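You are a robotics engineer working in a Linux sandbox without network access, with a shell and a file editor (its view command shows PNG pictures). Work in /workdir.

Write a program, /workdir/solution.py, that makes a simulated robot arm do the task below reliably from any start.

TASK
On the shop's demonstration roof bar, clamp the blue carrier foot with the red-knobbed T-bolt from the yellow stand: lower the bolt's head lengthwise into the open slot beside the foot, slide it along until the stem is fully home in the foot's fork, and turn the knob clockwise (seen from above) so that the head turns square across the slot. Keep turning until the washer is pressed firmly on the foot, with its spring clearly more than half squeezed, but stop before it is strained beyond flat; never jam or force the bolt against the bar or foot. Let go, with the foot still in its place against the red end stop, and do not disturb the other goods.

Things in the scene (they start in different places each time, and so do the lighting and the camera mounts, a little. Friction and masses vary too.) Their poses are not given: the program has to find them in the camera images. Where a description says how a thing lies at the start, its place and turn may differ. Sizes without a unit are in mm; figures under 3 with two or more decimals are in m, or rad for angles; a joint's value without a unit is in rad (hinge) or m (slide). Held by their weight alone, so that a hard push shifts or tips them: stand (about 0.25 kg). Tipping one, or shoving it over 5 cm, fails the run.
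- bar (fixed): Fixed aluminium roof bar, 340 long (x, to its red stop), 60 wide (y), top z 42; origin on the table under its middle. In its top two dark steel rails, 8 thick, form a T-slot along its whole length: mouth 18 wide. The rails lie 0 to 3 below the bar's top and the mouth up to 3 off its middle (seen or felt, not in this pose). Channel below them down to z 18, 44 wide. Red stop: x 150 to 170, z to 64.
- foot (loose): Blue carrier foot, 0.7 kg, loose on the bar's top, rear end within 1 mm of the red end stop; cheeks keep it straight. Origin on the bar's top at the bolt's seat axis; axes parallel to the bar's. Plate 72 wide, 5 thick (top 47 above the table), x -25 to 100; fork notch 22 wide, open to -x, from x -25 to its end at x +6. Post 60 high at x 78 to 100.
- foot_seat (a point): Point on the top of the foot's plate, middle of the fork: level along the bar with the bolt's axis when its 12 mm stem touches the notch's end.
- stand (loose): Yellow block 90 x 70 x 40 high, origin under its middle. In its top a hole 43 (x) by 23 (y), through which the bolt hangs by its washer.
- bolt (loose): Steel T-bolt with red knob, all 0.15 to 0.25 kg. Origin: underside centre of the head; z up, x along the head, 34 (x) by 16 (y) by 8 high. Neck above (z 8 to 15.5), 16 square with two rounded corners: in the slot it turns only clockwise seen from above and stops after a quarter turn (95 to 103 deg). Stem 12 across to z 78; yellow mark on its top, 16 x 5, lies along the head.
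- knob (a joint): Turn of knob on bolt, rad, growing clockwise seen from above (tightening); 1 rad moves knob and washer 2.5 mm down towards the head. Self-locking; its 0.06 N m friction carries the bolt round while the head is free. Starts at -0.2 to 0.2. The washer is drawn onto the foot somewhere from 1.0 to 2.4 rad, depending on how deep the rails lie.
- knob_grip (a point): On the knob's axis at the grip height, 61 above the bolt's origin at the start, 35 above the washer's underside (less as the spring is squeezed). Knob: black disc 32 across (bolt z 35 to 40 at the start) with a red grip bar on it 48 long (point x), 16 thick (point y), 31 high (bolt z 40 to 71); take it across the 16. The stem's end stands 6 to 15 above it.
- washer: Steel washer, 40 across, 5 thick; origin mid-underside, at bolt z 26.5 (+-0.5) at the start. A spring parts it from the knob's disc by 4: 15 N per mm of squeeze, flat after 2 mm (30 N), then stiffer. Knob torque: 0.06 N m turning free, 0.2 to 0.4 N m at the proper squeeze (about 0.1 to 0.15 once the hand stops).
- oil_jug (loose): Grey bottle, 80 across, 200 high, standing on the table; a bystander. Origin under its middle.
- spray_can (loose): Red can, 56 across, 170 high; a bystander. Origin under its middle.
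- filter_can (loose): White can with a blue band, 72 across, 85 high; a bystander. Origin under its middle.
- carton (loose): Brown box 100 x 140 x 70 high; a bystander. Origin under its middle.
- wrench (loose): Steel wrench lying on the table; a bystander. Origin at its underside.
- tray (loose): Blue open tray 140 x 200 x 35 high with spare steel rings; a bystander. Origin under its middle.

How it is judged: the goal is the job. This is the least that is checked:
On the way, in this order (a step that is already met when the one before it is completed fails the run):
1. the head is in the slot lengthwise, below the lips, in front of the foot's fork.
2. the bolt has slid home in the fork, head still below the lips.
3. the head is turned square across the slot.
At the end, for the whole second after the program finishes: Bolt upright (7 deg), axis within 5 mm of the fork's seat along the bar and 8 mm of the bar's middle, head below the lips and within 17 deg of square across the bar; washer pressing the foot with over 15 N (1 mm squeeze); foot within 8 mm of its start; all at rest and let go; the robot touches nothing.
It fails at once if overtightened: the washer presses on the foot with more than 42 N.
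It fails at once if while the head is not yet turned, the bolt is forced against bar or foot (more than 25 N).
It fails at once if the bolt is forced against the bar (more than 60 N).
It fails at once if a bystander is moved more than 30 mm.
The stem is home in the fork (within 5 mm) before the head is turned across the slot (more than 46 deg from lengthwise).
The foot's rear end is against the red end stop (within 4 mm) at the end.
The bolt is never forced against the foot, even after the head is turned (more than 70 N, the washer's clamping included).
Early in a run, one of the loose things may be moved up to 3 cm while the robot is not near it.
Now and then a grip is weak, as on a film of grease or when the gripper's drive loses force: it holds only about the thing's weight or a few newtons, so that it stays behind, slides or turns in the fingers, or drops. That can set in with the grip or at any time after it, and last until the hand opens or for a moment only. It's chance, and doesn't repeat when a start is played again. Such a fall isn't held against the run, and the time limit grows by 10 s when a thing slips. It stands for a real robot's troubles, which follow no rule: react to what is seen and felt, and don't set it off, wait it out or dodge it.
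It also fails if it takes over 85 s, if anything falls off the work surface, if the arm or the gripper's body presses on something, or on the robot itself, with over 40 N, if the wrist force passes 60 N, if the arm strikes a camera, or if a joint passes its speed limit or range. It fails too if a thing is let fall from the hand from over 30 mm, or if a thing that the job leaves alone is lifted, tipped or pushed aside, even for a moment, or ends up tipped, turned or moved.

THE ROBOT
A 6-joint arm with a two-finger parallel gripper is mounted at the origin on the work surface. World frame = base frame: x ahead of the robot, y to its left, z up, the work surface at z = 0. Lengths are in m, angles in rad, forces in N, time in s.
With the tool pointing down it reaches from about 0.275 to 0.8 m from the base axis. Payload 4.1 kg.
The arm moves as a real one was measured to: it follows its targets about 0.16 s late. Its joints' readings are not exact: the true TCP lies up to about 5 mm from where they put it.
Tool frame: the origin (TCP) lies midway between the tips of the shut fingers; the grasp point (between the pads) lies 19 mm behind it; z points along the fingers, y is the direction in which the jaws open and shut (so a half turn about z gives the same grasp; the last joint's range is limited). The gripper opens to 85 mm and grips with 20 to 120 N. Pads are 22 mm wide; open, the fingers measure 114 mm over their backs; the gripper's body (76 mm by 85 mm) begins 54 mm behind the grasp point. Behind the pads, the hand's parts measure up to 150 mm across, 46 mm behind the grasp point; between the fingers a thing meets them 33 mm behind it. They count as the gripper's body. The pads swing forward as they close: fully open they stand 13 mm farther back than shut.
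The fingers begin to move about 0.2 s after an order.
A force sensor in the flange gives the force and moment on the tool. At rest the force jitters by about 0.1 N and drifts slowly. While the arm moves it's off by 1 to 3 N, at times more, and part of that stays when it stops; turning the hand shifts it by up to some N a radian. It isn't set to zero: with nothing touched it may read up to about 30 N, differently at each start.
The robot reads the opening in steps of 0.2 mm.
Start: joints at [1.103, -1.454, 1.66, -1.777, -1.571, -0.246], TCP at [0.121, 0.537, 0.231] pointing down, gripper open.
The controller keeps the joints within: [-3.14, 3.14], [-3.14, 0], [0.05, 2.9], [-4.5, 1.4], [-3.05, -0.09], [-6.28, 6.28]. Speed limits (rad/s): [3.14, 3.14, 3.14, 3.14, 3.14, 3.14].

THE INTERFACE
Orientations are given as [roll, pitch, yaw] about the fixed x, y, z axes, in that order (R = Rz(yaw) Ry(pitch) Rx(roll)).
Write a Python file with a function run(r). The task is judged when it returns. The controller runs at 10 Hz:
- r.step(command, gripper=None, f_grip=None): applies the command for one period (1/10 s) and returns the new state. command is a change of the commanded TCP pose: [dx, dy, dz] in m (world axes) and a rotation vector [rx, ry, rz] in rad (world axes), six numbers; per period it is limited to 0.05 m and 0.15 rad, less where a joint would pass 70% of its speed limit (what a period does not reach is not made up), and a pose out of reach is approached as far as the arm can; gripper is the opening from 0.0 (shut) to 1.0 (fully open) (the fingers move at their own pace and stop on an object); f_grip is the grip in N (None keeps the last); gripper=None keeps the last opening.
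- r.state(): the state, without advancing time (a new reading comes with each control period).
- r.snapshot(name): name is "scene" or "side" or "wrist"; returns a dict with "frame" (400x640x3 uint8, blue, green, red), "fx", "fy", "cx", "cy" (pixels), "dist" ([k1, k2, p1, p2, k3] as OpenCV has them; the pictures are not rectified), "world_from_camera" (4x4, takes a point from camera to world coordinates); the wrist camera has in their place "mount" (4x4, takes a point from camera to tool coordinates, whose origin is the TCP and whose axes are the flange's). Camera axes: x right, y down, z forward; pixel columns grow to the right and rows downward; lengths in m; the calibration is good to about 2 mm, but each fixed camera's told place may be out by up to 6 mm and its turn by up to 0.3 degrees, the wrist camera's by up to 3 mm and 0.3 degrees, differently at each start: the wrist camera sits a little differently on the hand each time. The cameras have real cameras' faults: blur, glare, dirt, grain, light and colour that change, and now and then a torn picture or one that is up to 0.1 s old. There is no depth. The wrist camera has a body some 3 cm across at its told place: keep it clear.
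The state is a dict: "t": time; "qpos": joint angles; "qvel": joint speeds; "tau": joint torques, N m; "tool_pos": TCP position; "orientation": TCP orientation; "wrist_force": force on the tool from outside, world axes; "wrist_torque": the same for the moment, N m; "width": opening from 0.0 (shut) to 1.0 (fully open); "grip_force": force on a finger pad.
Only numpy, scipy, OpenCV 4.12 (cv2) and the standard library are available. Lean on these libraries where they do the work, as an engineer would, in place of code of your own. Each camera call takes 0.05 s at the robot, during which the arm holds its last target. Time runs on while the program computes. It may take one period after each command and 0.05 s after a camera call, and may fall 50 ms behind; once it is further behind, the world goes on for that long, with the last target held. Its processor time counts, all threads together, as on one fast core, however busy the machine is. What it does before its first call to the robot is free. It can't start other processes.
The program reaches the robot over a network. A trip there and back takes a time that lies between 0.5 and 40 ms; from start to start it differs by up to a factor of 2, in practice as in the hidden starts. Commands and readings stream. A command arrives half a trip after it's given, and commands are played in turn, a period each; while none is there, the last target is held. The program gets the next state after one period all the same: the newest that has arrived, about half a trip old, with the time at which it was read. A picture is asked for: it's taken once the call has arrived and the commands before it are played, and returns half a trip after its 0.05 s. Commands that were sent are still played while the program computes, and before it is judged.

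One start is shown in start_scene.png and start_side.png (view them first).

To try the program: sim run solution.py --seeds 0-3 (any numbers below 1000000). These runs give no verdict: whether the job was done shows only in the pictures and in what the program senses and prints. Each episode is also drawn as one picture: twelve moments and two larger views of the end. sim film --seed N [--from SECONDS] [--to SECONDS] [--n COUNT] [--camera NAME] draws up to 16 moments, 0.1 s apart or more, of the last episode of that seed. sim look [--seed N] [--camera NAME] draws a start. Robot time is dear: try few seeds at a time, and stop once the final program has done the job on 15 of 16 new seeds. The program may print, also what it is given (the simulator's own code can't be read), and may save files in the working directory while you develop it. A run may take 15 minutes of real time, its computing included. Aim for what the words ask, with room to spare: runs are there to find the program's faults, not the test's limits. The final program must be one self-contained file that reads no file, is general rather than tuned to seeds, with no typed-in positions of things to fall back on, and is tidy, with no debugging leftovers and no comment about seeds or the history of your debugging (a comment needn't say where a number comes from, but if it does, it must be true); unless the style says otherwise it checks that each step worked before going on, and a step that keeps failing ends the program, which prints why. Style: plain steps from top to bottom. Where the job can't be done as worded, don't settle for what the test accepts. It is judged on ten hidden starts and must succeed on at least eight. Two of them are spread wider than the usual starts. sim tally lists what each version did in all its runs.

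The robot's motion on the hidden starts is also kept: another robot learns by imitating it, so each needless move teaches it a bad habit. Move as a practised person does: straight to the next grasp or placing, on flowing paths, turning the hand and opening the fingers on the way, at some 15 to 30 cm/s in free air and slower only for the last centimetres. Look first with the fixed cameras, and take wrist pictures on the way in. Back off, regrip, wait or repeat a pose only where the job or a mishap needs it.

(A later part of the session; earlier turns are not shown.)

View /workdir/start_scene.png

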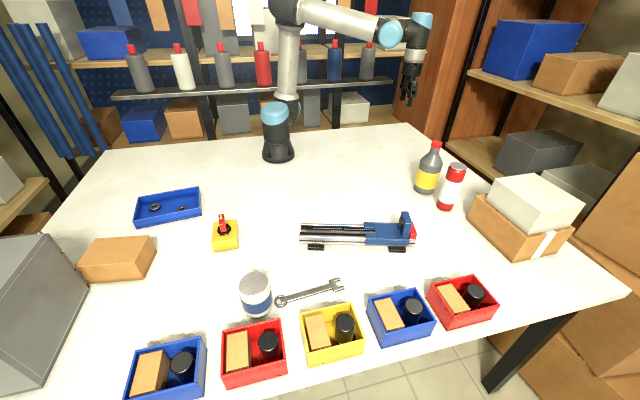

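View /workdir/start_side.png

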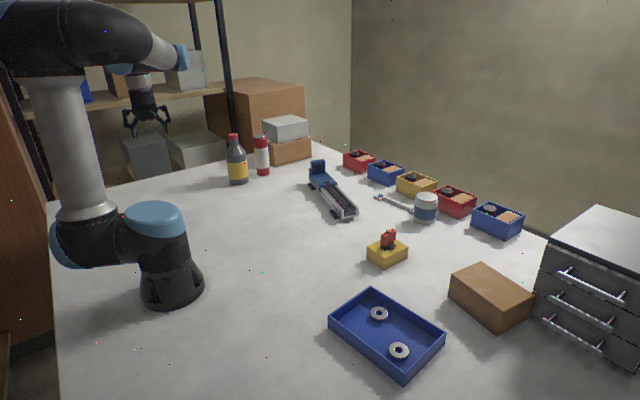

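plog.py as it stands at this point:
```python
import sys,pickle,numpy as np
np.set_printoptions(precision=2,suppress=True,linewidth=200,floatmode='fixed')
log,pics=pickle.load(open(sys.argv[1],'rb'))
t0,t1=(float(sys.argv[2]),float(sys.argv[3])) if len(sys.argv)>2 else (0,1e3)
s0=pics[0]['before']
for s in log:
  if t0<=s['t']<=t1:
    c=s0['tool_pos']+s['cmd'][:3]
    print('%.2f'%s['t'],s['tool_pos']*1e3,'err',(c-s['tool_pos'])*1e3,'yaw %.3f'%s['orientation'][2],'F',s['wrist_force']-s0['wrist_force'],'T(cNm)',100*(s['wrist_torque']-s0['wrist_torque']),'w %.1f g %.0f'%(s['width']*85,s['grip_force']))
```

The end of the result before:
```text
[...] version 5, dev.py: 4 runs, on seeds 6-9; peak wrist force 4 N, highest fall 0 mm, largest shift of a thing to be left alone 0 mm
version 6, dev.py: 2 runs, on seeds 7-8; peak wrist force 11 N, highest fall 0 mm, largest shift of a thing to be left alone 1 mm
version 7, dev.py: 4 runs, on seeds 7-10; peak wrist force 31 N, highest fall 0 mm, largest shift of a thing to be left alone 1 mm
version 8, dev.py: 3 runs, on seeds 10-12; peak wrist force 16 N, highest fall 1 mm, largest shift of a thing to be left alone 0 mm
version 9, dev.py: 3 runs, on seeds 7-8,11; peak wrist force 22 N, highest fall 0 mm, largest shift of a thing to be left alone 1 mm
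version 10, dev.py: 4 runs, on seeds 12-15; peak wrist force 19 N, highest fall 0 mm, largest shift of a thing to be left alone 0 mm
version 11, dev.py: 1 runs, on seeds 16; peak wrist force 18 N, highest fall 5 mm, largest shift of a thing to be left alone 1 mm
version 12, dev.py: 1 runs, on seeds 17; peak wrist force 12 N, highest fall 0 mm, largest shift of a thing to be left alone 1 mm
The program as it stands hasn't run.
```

```bash
cd /workdir && cat pl.py | head -40; python3 -c "import matplotlib; print(matplotlib.__version__)"; ls old; python3 plog.py data/run_11761306_328.pkl 13 24 | cut -c1-190
```

```text
import sys,pickle,glob,numpy as np,cv2
def plot(xs,series,title,w=640,h=400):
    im=np.full((h,w,3),255,'u1');x=np.array(xs);X=(x-x.min())/(np.ptp(x)+1e-9)*(w-60)+50
    for k,(n,y,c) in enumerate(series):
        y=np.array(y);Y=h-25-(y-y.min())/(np.ptp(y)+1e-9)*(h-60)
        for p in zip(X,Y): cv2.circle(im,(int(p[0]),int(p[1])),2,c,-1)
        cv2.polylines(im,[np.c_[X,Y].astype('i4')],False,c)
        cv2.putText(im,'%s %.2f..%.2f'%(n,y.min(),y.max()),(55,30+16*k),0,.5,c)
    for t in np.arange(np.ceil(x.min()*2)/2,x.max(),.5):
        u=int((t-x.min())/np.ptp(x)*(w-60)+50);cv2.line(im,(u,15),(u,h-20),(220,220,220));cv2.putText(im,'%.1f'%t,(u-12,h-5),0,.4,(0,0,0))
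    cv2.putText(im,title,(5,12),0,.5,(0,0,0));return im
if __name__=='__main__':
  o=[]
  for e in sorted(glob.glob('data/zt_*')):
    zt,F0,h,zg=pickle.load(open(e,'rb'));log,pics=pickle.load(open(glob.glob('data/run_'+e[8:-4]+'*')[0],'rb'))
    cy=np.array([s['cmd'][5] for s in log]);yaw=np.unwrap([s['orientation'][2] for s in log]);z=np.array([s['tool_pos'][2] for s in log])
    Fz=np.array([s['wrist_force'][2] for s in log])-F0[2];T=np.array([s['wrist_torque'] for s in log]);Fl=np.hypot(-T[:,1]/.28-F0[0],T[:,0]/.28-F0[1])
    j=np.where(np.diff(cy)!=0)[0][-1]+1;i=np.where(np.diff(cy[:j])==0)[0][-1]
    k=np.argmax(Fz)+1;s=slice(i,j+5)
    a=plot(yaw[i]-yaw[s],[('depth',(zt-z[s])*1e3,(0,0,255)),('Fz',Fz[s],(255,0,0)),('Tz',T[s,2]-T[i,2],(0,150,0)),('Flat',Fl[s],(150,150,150))],e+' Tz load end %.2f'%(T[j+4,2]-T[-10:-6,2].mean()))
    s=slice(j+4,k);b=plot((zt-z[s])*1e3,[('Fz',Fz[s],(255,0,0))],'press')
    s=slice(i-12,i);c=plot((zt-z[s])*1e3,[('Fz',Fz[s],(255,0,0)),('Flat',Fl[s],(150,150,150))],'touch')
    o.append(np.hstack([a,b,c]))
  cv2.imwrite('m.png',np.vstack(o))
est_11574489.pkl
est_11648624.pkl
est_11707454.pkl
est_11965065.pkl
ev_11574489_291.pkl
ev_11579364_162.pkl
ev_11579364_295.pkl
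ev_11651603_299.pkl
ev_11663568_175.pkl
ev_11697061_199.pkl
ev_11697061_306.pkl
ev_11819741_310.pkl
ev_11873668_295.pkl
ev_11965065_297.pkl
run_11574489_235.pkl
run_11574489_291.pkl
run_11579364_162.pkl
run_11579364_295.pkl
run_11648624_88.pkl
run_11651603_299.pkl
run_11663568_175.pkl
run_11663568_267.pkl
run_11697061_199.pkl
run_11697061_306.pkl
run_11707454_260.pkl
run_11707454_87.pkl
run_11819741_310.pkl
run_11825082_159.pkl
run_11873668_295.pkl
run_11965065_250.pkl
run_11965065_297.pkl
zt_11574489.pkl
zt_11663568.pkl
zt_11707454.pkl
zt_11965065.pkl
13.07 [695.51  22.00  68.01] err [0.21 1.95 0.15] yaw 1.659 F [-1.76 -7.14 -0.81] T(cNm) [-181.94   17.53  -15.13] w 15.0 g 59
13.17 [695.54  22.15  68.02] err [-0.02 -0.75  0.14] yaw 1.659 F [-1.88 -8.45 -0.74] T(cNm) [-218.29   22.92  -15.55] w 15.0 g 59
13.32 [695.47  21.46  68.00] err [ 0.04 -0.06  0.16] yaw 1.660 F [-0.85 -3.27 -1.23] T(cNm) [-54.08  -7.87 -17.16] w 15.0 g 59
13.43 [695.46  21.34  67.98] err [ 0.06  0.03 -0.16] yaw 1.660 F [-1.00 -2.46 -1.22] T(cNm) [-30.76  -8.95 -18.34] w 15.0 g 59
13.53 [695.46  21.30  67.82] err [ 0.05  0.07 -0.35] yaw 1.660 F [-0.92 -1.95 -0.17] T(cNm) [-24.13  -4.35 -17.03] w 15.0 g 59
13.62 [695.45  21.29  67.51] err [ 0.07  0.07 -0.40] yaw 1.660 F [-1.51 -1.93 -0.90] T(cNm) [-21.37  -6.26 -16.56] w 15.0 g 59
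13.72 [695.45  21.29  67.17] err [ 0.07  0.08 -0.40] yaw 1.660 F [-1.23 -1.63 -0.90] T(cNm) [-19.70  -5.40 -16.79] w 15.0 g 59
13.82 [695.45  21.29  66.83] err [ 0.07  0.08 -0.42] yaw 1.660 F [-1.26 -1.59 -1.21] T(cNm) [-19.27  -4.26 -17.70] w 15.0 g 59
13.93 [695.47  21.29  66.57] err [ 0.05  0.08 -0.50] yaw 1.660 F [-2.37 -1.56  1.16] T(cNm) [-16.75  25.19 -17.47] w 15.0 g 60
14.03 [695.48  21.29  66.37] err [ 0.03  0.08 -0.66] yaw 1.660 F [-3.77 -1.19  3.31] T(cNm) [-16.18  58.03 -18.34] w 15.0 g 60
14.12 [695.49  21.30  66.21] err [ 0.02  0.07 -0.49] yaw 1.660 F [-4.74 -1.11  4.81] T(cNm) [-12.66  86.90 -17.68] w 15.0 g 60
14.22 [695.49  21.30  66.26] err [0.02 0.07 0.96] yaw 1.660 F [-4.60 -0.98  4.08] T(cNm) [-16.23  73.48 -16.86] w 15.0 g 60
14.32 [695.44  21.33  66.66] err [0.07 0.06 0.55] yaw 1.655 F [-1.76 -1.18 -1.16] T(cNm) [-14.63  -1.15 -14.25] w 15.0 g 60
14.43 [695.39  21.31  66.84] err [0.21 0.09 0.38] yaw 1.621 F [-2.16 -0.52 -1.58] T(cNm) [-24.47   4.04 -11.10] w 15.0 g 59
14.53 [695.44  21.33  66.95] err [0.28 0.08 0.27] yaw 1.546 F [ 0.05 -1.54 -1.92] T(cNm) [-25.41   5.42  -6.40] w 15.0 g 59
14.62 [695.52  21.34  66.99] err [0.32 0.05 0.23] yaw 1.433 F [ 0.61 -0.27 -1.68] T(cNm) [-21.00  11.65   0.11] w 15.0 g 59
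14.72 [695.62  21.33  66.98] err [0.34 0.03 0.23] yaw 1.302 F [-0.88  1.73 -0.79] T(cNm) [-23.62  11.96   9.56] w 15.0 g 59
14.82 [695.74  21.30  67.00] err [0.33 0.01 0.22] yaw 1.165 F [-0.15 -0.77 -0.70] T(cNm) [-17.42  13.18  12.21] w 15.0 g 59
14.93 [695.86  21.26  66.99] err [0.32 0.00 0.23] yaw 1.026 F [ 0.18 -0.91 -1.72] T(cNm) [-14.98  14.14  16.55] w 15.9 g 6
15.03 [695.96  21.19  66.99] err [ 0.32 -0.00  0.23] yaw 0.886 F [ 0.88 -1.87 -1.54] T(cNm) [-17.63  14.60  20.74] w 15.9 g 6
15.12 [696.05  21.12  66.98] err [ 0.31 -0.02  0.23] yaw 0.746 F [ 2.97 -0.63  0.02] T(cNm) [-21.57  17.45  26.41] w 15.9 g 6
15.22 [696.15  21.05  66.99] err [ 0.29 -0.05  0.23] yaw 0.606 F [ 1.71 -0.74 -1.07] T(cNm) [-14.81  15.66  29.37] w 15.9 g 6
15.32 [696.23  20.97  66.99] err [ 0.26 -0.08  0.23] yaw 0.466 F [ 1.87 -1.96 -2.18] T(cNm) [-5.66 13.31 26.96] w 15.9 g 6
15.43 [696.30  20.88  66.99] err [ 0.23 -0.09  0.23] yaw 0.328 F [ 3.46 -1.48 -1.19] T(cNm) [-3.46 11.56 31.73] w 15.9 g 6
15.57 [696.36  20.78  67.05] err [0.17 0.01 0.87] yaw 0.177 F [ 3.39 -0.90 -1.02] T(cNm) [-2.47  6.85 32.71] w 15.9 g 6
15.68 [696.35  20.76  67.42] err [0.18 0.04 1.20] yaw 0.145 F [ 3.92 -2.25 -1.50] T(cNm) [-2.12  0.57 33.44] w 15.9 g 6
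15.78 [696.39  20.75  68.04] err [0.14 0.04 1.28] yaw 0.135 F [ 3.68 -1.84 -0.79] T(cNm) [-3.10 -4.08 33.01] w 15.9 g 6
15.88 [696.40  20.74  68.72] err [0.13 0.05 1.30] yaw 0.131 F [ 3.66 -1.19 -1.18] T(cNm) [-3.76 -4.51 32.09] w 15.9 g 6
15.97 [696.40  20.74  69.40] err [0.13 0.05 1.31] yaw 0.130 F [ 3.16 -2.04 -1.22] T(cNm) [-1.90 -4.66 28.42] w 15.9 g 6
16.07 [696.36  20.75  70.06] err [0.17 0.04 1.36] yaw 0.130 F [ 3.46 -2.05 -4.79] T(cNm) [ -6.38 -18.77  30.05] w 15.9 g 5
16.18 [696.18  20.77  70.32] err [0.35 0.02 1.80] yaw 0.130 F [ 4.10 -2.50 -6.77] T(cNm) [-11.56 -41.70  30.13] w 15.9 g 5
16.27 [696.13  20.75  70.82] err [0.41 0.02 0.90] yaw 0.127 F [ 3.71 -2.52 -6.72] T(cNm) [-12.59 -24.01  35.96] w 15.9 g 5
16.38 [696.13  20.75  70.93] err [ 0.43 -0.03  0.88] yaw 0.107 F [ 4.84 -1.81 -6.35] T(cNm) [-12.87 -17.67  38.44] w 15.9 g 5
16.48 [696.09  20.73  70.94] err [ 0.48 -0.09  0.97] yaw 0.061 F [ 5.19 -2.37 -7.21] T(cNm) [-3.12 -3.15 39.64] w 15.9 g 5
16.57 [696.10  20.66  70.96] err [ 0.47 -0.11  0.78] yaw -0.011 F [ 3.73 -1.26 -8.13] T(cNm) [-15.91 -42.47  36.93] w 15.9 g 5
16.68 [696.13  20.57  70.86] err [ 0.44 -0.11  0.70] yaw -0.101 F [ 6.03 -2.43 -7.39] T(cNm) [ -5.53 -37.55  42.96] w 15.9 g 6
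16.77 [696.10  20.52  70.65] err [ 0.46 -0.14  0.73] yaw -0.197 F [ 5.64 -2.92 -8.64] T(cNm) [  3.52 -49.60  38.48] w 15.9 g 6
16.88 [696.09  20.47  70.45] err [ 0.45 -0.18  0.74] yaw -0.296 F [ 5.09 -2.81 -9.01] T(cNm) [ 11.39 -47.42  35.31] w 15.9 g 6
16.98 [696.06  20.42  70.24] err [ 0.45 -0.21  0.76] yaw -0.396 F [ 5.58 -1.68 -8.12] T(cNm) [ 11.09 -51.84  32.99] w 15.9 g 6
17.07 [696.03  20.37  70.02] err [ 0.45 -0.25  0.79] yaw -0.496 F [ 4.41 -2.35 -9.82] T(cNm) [ 23.15 -62.38  32.14] w 15.9 g 6
17.18 [695.99  20.32  69.80] err [ 0.46 -0.27  0.80] yaw -0.596 F [ 6.04 -2.62 -9.73] T(cNm) [ 28.64 -65.55  27.23] w 15.9 g 6
17.27 [695.95  20.28  69.56] err [ 0.46 -0.30  0.82] yaw -0.696 F [  6.26  -3.14 -10.85] T(cNm) [ 34.53 -71.91  25.29] w 15.9 g 7
17.38 [695.91  20.23  69.33] err [ 0.47 -0.31  0.82] yaw -0.796 F [  6.88  -3.25 -11.05] T(cNm) [ 36.83 -77.16  20.17] w 15.9 g 7
17.48 [695.87  20.19  69.08] err [ 0.47 -0.33  0.84] yaw -0.895 F [  6.33  -4.16 -10.30] T(cNm) [ 43.29 -79.49  15.48] w 15.9 g 7
17.57 [695.83  20.16  68.84] err [ 0.47 -0.33  0.85] yaw -0.995 F [  4.83  -3.57 -11.20] T(cNm) [ 48.24 -81.32  10.13] w 15.9 g 7
17.68 [695.80  20.13  68.61] err [ 0.47 -0.34  0.85] yaw -1.095 F [  4.62  -3.15 -10.67] T(cNm) [ 46.99 -81.65   4.90] w 15.9 g 7
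17.77 [695.75  20.11  68.36] err [ 0.47 -0.34  0.86] yaw -1.195 F [ 6.70 -3.74 -9.59] T(cNm) [ 53.09 -82.27   4.68] w 15.9 g 7
17.88 [695.70  20.09  68.12] err [ 0.47 -0.32  0.89] yaw -1.295 F [ 3.98 -3.88 -9.68] T(cNm) [ 49.64 -90.54  -4.58] w 15.9 g 8
17.98 [695.66  20.07  67.91] err [ 0.46 -0.30  0.89] yaw -1.395 F [  5.38  -3.77 -11.08] T(cNm) [ 48.95 -89.39  -6.45] w 15.9 g 8
18.07 [695.61  20.05  67.71] err [ 0.47 -0.27  0.86] yaw -1.495 F [  4.65  -5.62 -10.21] T(cNm) [ 46.81 -79.74  -9.80] w 15.9 g 8
18.18 [695.55  20.03  67.49] err [ 0.47 -0.24  0.85] yaw -1.595 F [  4.13  -6.56 -10.05] T(cNm) [ 38.55 -71.99 -11.40] w 15.9 g 9
18.27 [695.50  20.00  67.28] err [ 0.47 -0.20  0.84] yaw -1.695 F [ 3.44 -6.57 -8.83] T(cNm) [ 15.90 -69.77 -12.11] w 15.9 g 10
18.38 [695.43  19.98  67.08] err [ 0.46 -0.17  0.88] yaw -1.795 F [  3.06  -5.69 -11.25] T(cNm) [ 26.20 -70.29 -14.80] w 15.9 g 10
18.48 [695.37  19.98  66.88] err [ 0.46 -0.14  0.87] yaw -1.895 F [  2.10  -6.90 -10.09] T(cNm) [ 24.17 -73.68 -11.29] w 15.9 g 11
18.57 [695.31  19.97  66.69] err [ 0.46 -0.11  0.87] yaw -1.995 F [ 1.66 -6.38 -9.77] T(cNm) [ 15.24 -75.05 -11.64] w 15.9 g 13
18.68 [695.25  20.02  66.47] err [ 0.48 -0.12  0.91] yaw -2.095 F [ 1.42 -7.49 -8.58] T(cNm) [ 17.13 -77.84 -15.15] w 15.9 g 14
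18.77 [695.19  20.03  66.28] err [ 0.49 -0.09  0.94] yaw -2.195 F [-0.16 -6.80 -9.40] T(cNm) [  6.15 -67.51 -12.39] w 15.9 g 16
18.88 [695.13  20.10  66.08] err [ 0.50 -0.11  0.96] yaw -2.295 F [  1.37  -6.20 -11.62] T(cNm) [  9.21 -79.89 -13.41] w 15.9 g 17
18.98 [695.08  20.17  65.88] err [ 0.53 -0.13  0.98] yaw -2.393 F [  1.24  -6.40 -11.39] T(cNm) [ 11.10 -89.60  -9.22] w 15.9 g 18
19.07 [695.06  20.21  65.75] err [ 0.55 -0.14  0.99] yaw -2.481 F [ -0.05  -6.69 -10.50] T(cNm) [ 16.30 -73.59   4.70] w 15.9 g 22
19.18 [695.02  20.18  65.72] err [ 0.60 -0.08  0.96] yaw -2.549 F [-1.57 -6.94 -7.85] T(cNm) [ -6.04 -29.99  19.75] w 15.9 g 29
19.27 [695.01  20.21  65.67] err [ 0.60 -0.11  1.05] yaw -2.599 F [-2.89 -6.39 -7.03] T(cNm) [ -7.80 -26.95  26.00] w 15.9 g 30
19.38 [695.01  20.22  65.62] err [ 0.60 -0.12  0.58] yaw -2.625 F [-2.65 -6.24 -6.98] T(cNm) [ -7.31 -14.12  23.93] w 15.9 g 30
19.48 [695.04  20.22  65.56] err [ 0.57 -0.12  0.63] yaw -2.635 F [-4.72 -6.47 -4.54] T(cNm) [-8.03 32.12 38.64] w 15.9 g 34
19.57 [695.57  20.12  66.11] err [ 0.04 -0.02  0.09] yaw -2.639 F [-1.29 -6.28  0.84] T(cNm) [ -0.51 -27.66 -61.21] w 29.1 g 0
19.68 [695.61  20.11  66.20] err [ 0.00 -0.01 -0.01] yaw -2.640 F [-1.86 -5.90  0.33] T(cNm) [ -1.91 -27.88 -62.03] w 42.1 g 0
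19.77 [695.61  20.11  66.20] err [ 0.00 -0.00 -0.00] yaw -2.640 F [-1.56 -5.73 -0.05] T(cNm) [ -3.98 -28.58 -61.55] w 42.5 g 0
20.02 [695.67  20.17  66.19] err [ 0.57  0.74 -0.11] yaw -2.635 F [-2.69 -6.30 -0.10] T(cNm) [ -2.55 -28.50 -60.10] w 42.5 g 0
20.12 [696.01  20.60  66.13] err [ 0.68  0.87 -0.13] yaw -2.607 F [-2.14 -5.81 -0.52] T(cNm) [ -2.83 -28.04 -58.95] w 42.5 g 0
20.22 [696.41  21.12  66.05] err [ 0.29  0.37 -0.05] yaw -2.575 F [-1.23 -6.06  0.46] T(cNm) [  1.15 -28.87 -59.22] w 42.5 g 0
20.32 [696.60  21.38  66.01] err [ 0.10  0.11 -0.01] yaw -2.559 F [-1.21 -6.26  0.48] T(cNm) [  1.39 -27.24 -61.46] w 42.5 g 0
20.42 [696.67  21.46  66.00] err [0.03 0.03 0.00] yaw -2.553 F [-1.27 -6.26  0.70] T(cNm) [  0.15 -28.17 -59.73] w 42.5 g 0
20.52 [696.69  21.48  65.99] err [0.01 0.01 0.01] yaw -2.551 F [-1.12 -5.99  0.32] T(cNm) [ -0.18 -26.30 -61.68] w 29.3 g 0
20.62 [696.76  21.43  66.05] err [-0.06  0.06 -0.05] yaw -2.551 F [-2.55 -6.66 10.62] T(cNm) [-22.19  24.69 -77.13] w 15.0 g 59
20.72 [696.78  21.39  66.16] err [-0.08  0.10 -0.16] yaw -2.551 F [-1.72 -6.04  1.84] T(cNm) [-18.03 -21.01 -75.98] w 15.0 g 59
20.88 [696.78  21.39  66.16] err [-0.07  0.07 -0.16] yaw -2.556 F [-1.79 -6.32  1.80] T(cNm) [-18.70 -23.06 -54.97] w 15.0 g 59
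20.98 [696.78  21.37  66.16] err [-0.07  0.06 -0.16] yaw -2.584 F [-1.62 -6.92  1.76] T(cNm) [-32.78 -22.73  17.65] w 15.0 g 60
21.07 [696.79  21.32  66.13] err [-0.08  0.11 -0.13] yaw -2.615 F [ 0.20 -7.37  1.37] T(cNm) [-45.70 -35.26  23.78] w 15.0 g 60
21.18 [696.80  21.29  66.12] err [-0.09  0.14 -0.12] yaw -2.630 F [ 0.14 -8.62  1.01] T(cNm) [-40.85 -39.36  22.87] w 15.0 g 60
21.27 [696.70  21.42  65.97] err [0.01 0.01 0.03] yaw -2.637 F [-1.26 -6.08  0.71] T(cNm) [  1.30 -23.19 -64.17] w 28.2 g 0
21.38 [696.71  21.43  65.99] err [ 0.00 -0.00  0.00] yaw -2.638 F [-1.03 -6.38  0.70] T(cNm) [  2.30 -21.87 -65.80] w 41.9 g 0
21.48 [696.57  21.45  66.76] err [ 0.14 -0.02  9.74] yaw -2.639 F [-0.72 -6.28 -0.55] T(cNm) [  0.13 -19.78 -65.59] w 42.5 g 0
21.62 [696.59  21.44  75.48] err [ 0.12 -0.02 22.02] yaw -2.639 F [-0.96 -5.68 -1.43] T(cNm) [ -4.15 -25.43 -63.88] w 42.5 g 0
21.73 [696.67  21.42  88.99] err [ 0.04  0.01 28.49] yaw -2.639 F [-3.21 -4.91 -1.14] T(cNm) [ -3.88 -27.86 -59.78] w 42.5 g 0
21.82 [696.98  21.39 106.72] err [-0.27  0.04 23.74] yaw -2.639 F [-1.31 -5.71  0.40] T(cNm) [ -2.13 -23.94 -64.32] w 42.5 g 0
21.93 [697.08  21.38 121.77] err [-0.37  0.05 14.23] yaw -2.639 F [-1.23 -5.75  1.38] T(cNm) [ -2.59 -23.89 -63.72] w 42.5 g 0
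22.02 [697.07  21.39 130.60] err [-0.36  0.04  0.44] yaw -2.639 F [-1.58 -5.52  0.81] T(cNm) [ -0.57 -25.62 -61.91] w 42.5 g 0
22.12 [697.05  21.39 130.81] err [ -0.34   0.04 -12.97] yaw -2.639 F [-2.06 -5.17  1.76] T(cNm) [ -2.61 -28.08 -59.75] w 42.5 g 0
22.23 [696.87  21.41 123.41] err [ -0.16   0.01 -11.41] yaw -2.639 F [-1.20 -5.88 -0.07] T(cNm) [ -1.47 -23.93 -63.86] w 29.3 g 0
22.32 [696.64  21.37 116.02] err [-0.58 -0.34 -7.71] yaw -2.644 F [-1.87 -6.24  1.15] T(cNm) [  3.61 -26.82 -59.67] w 14.3 g 0
22.43 [696.17  21.14 111.04] err [-1.42 -0.91 -4.09] yaw -2.678 F [-1.46 -5.39  0.72] T(cNm) [  1.93 -23.98 -65.33] w 0.7 g 0
22.52 [695.18  20.55 108.38] err [-2.21 -1.41 -0.92] yaw -2.755 F [-1.54 -6.44  1.89] T(cNm) [ -1.99 -24.00 -66.32] w 0.0 g 0
22.62 [693.78  19.65 107.70] err [-2.59 -1.60  0.28] yaw -2.869 F [-1.91 -4.63 -0.08] T(cNm) [ -1.90 -22.21 -66.21] w 0.0 g 0
22.73 [692.10  18.62 107.83] err [-2.69 -1.66  0.66] yaw -3.000 F [-1.53 -4.49  0.96] T(cNm) [ -5.93 -21.45 -66.29] w 0.0 g 0
22.82 [690.36  17.54 108.25] err [-2.73 -1.68  0.76] yaw -3.137 F [-2.31 -2.46  1.09] T(cNm) [ -7.64 -22.80 -65.30] w 0.0 g 0
22.93 [688.60  16.46 108.75] err [-2.74 -1.68  0.79] yaw 3.008 F [-3.35 -3.92  0.47] T(cNm) [ -6.23 -20.04 -64.11] w 0.0 g 0
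23.02 [686.82  15.37 109.26] err [-2.74 -1.68  0.79] yaw 2.869 F [-1.67 -3.05  0.87] T(cNm) [-10.01 -15.86 -64.08] w 0.0 g 0
23.12 [685.04  14.27 109.78] err [-2.75 -1.68  0.80] yaw 2.729 F [-2.07 -3.48  1.01] T(cNm) [ -6.18 -13.84 -61.54] w 0.0 g 0
23.23 [683.26  13.19 110.29] err [-2.75 -1.68  0.80] yaw 2.589 F [-1.70 -2.24  1.63] T(cNm) [ -9.67 -16.36 -51.45] w 0.0 g 0
23.32 [681.51  12.12 110.81] err [-2.46 -1.50  0.71] yaw 2.452 F [-3.32 -2.06  0.67] T(cNm) [ -6.77 -15.42 -47.66] w 0.0 g 0
23.43 [679.95  11.16 111.26] err [-1.91 -1.17  0.55] yaw 2.331 F [-1.03 -1.08  1.23] T(cNm) [-12.26 -10.75 -42.15] w 0.0 g 0
23.52 [678.74  10.42 111.62] err [-1.28 -0.77  0.35] yaw 2.236 F [-2.12 -2.86  0.31] T(cNm) [ -8.72  -9.61 -40.02] w 0.0 g 0
23.62 [677.95   9.92 111.85] err [-0.56 -0.33  0.15] yaw 2.174 F [-2.13 -1.43  0.38] T(cNm) [ -8.29  -6.21 -39.81] w 0.0 g 0
23.73 [677.71   9.68 111.23] err [-0.32 -0.09 -9.23] yaw 2.144 F [-1.17 -1.75  0.16] T(cNm) [ -9.14  -8.43 -38.52] w 0.0 g 0
23.82 [677.59   9.61 105.76] err [ -0.20  -0.02 -11.72] yaw 2.134 F [-2.78 -1.89  2.26] T(cNm) [ -8.15 -14.47 -35.71] w 0.0 g 0
23.93 [677.38   9.61  98.76] err [ 0.01 -0.01 -5.26] yaw 2.130 F [-2.96 -0.71  0.57] T(cNm) [ -9.30 -14.11 -34.44] w 0.0 g 0
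Traceback (most recent call last):
  File "<string>", line 1, in <module>
    import matplotlib; print(matplotlib.__version__)
    ^^^^^^^^^^^^^^^^^
ModuleNotFoundError: No module named 'matplotlib'
```

```bash
cd /workdir && cat > tz.py <<'E'
import sys,pickle,glob,numpy as np,cv2
from pl import plot
o=[]
for f in sys.argv[1:]:
    log,pics=pickle.load(open(f,'rb'))
    L=[s for s in log if s.get('phase') in('turn_head_across','draw_head_up','screw_down')]
    if not L: continue
    W=[s for s in log if s.get('phase') in('withdraw','find_again')]
    yaw=np.unwrap([s['orientation'][2] for s in L]);a=yaw[0]-yaw
    Tz=np.array([s['wrist_torque'][2] for s in L]);z=np.array([s['tool_pos'][2] for s in L])*1e3
    ph=np.array([s['phase'] for s in L])
    free=(a>0.1)&(a<a[-1]-0.85)
    A=np.c_[np.ones_like(a),np.sin(a),np.cos(a)]
    c=np.linalg.lstsq(A[free],Tz[free],rcond=None)[0]
    res=Tz-A@c
    o.append(plot(a,[('Tz',Tz-Tz[0],(0,150,0)),('res',res,(0,0,255))],f[-16:]+' load %.2f res_end %.2f sd %.3f'%(Tz[-1]-W[3]['wrist_torque'][2],res[-1],res[free].std())))
while len(o)%3:o.append(o[0]*0)
cv2.imwrite('m.png',np.vstack([np.hstack(o[i:i+3]) for i in range(0,len(o),3)]))
E
python3 tz.py old/run_11574489_291.pkl old/run_11965065_297.pkl old/run_11579364_295.pkl old/run_11697061_306.pkl old/run_11873668_295.pkl old/run_11819741_310.pkl old/run_11651603_299.pkl data/run_*
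```

View /workdir/m.png

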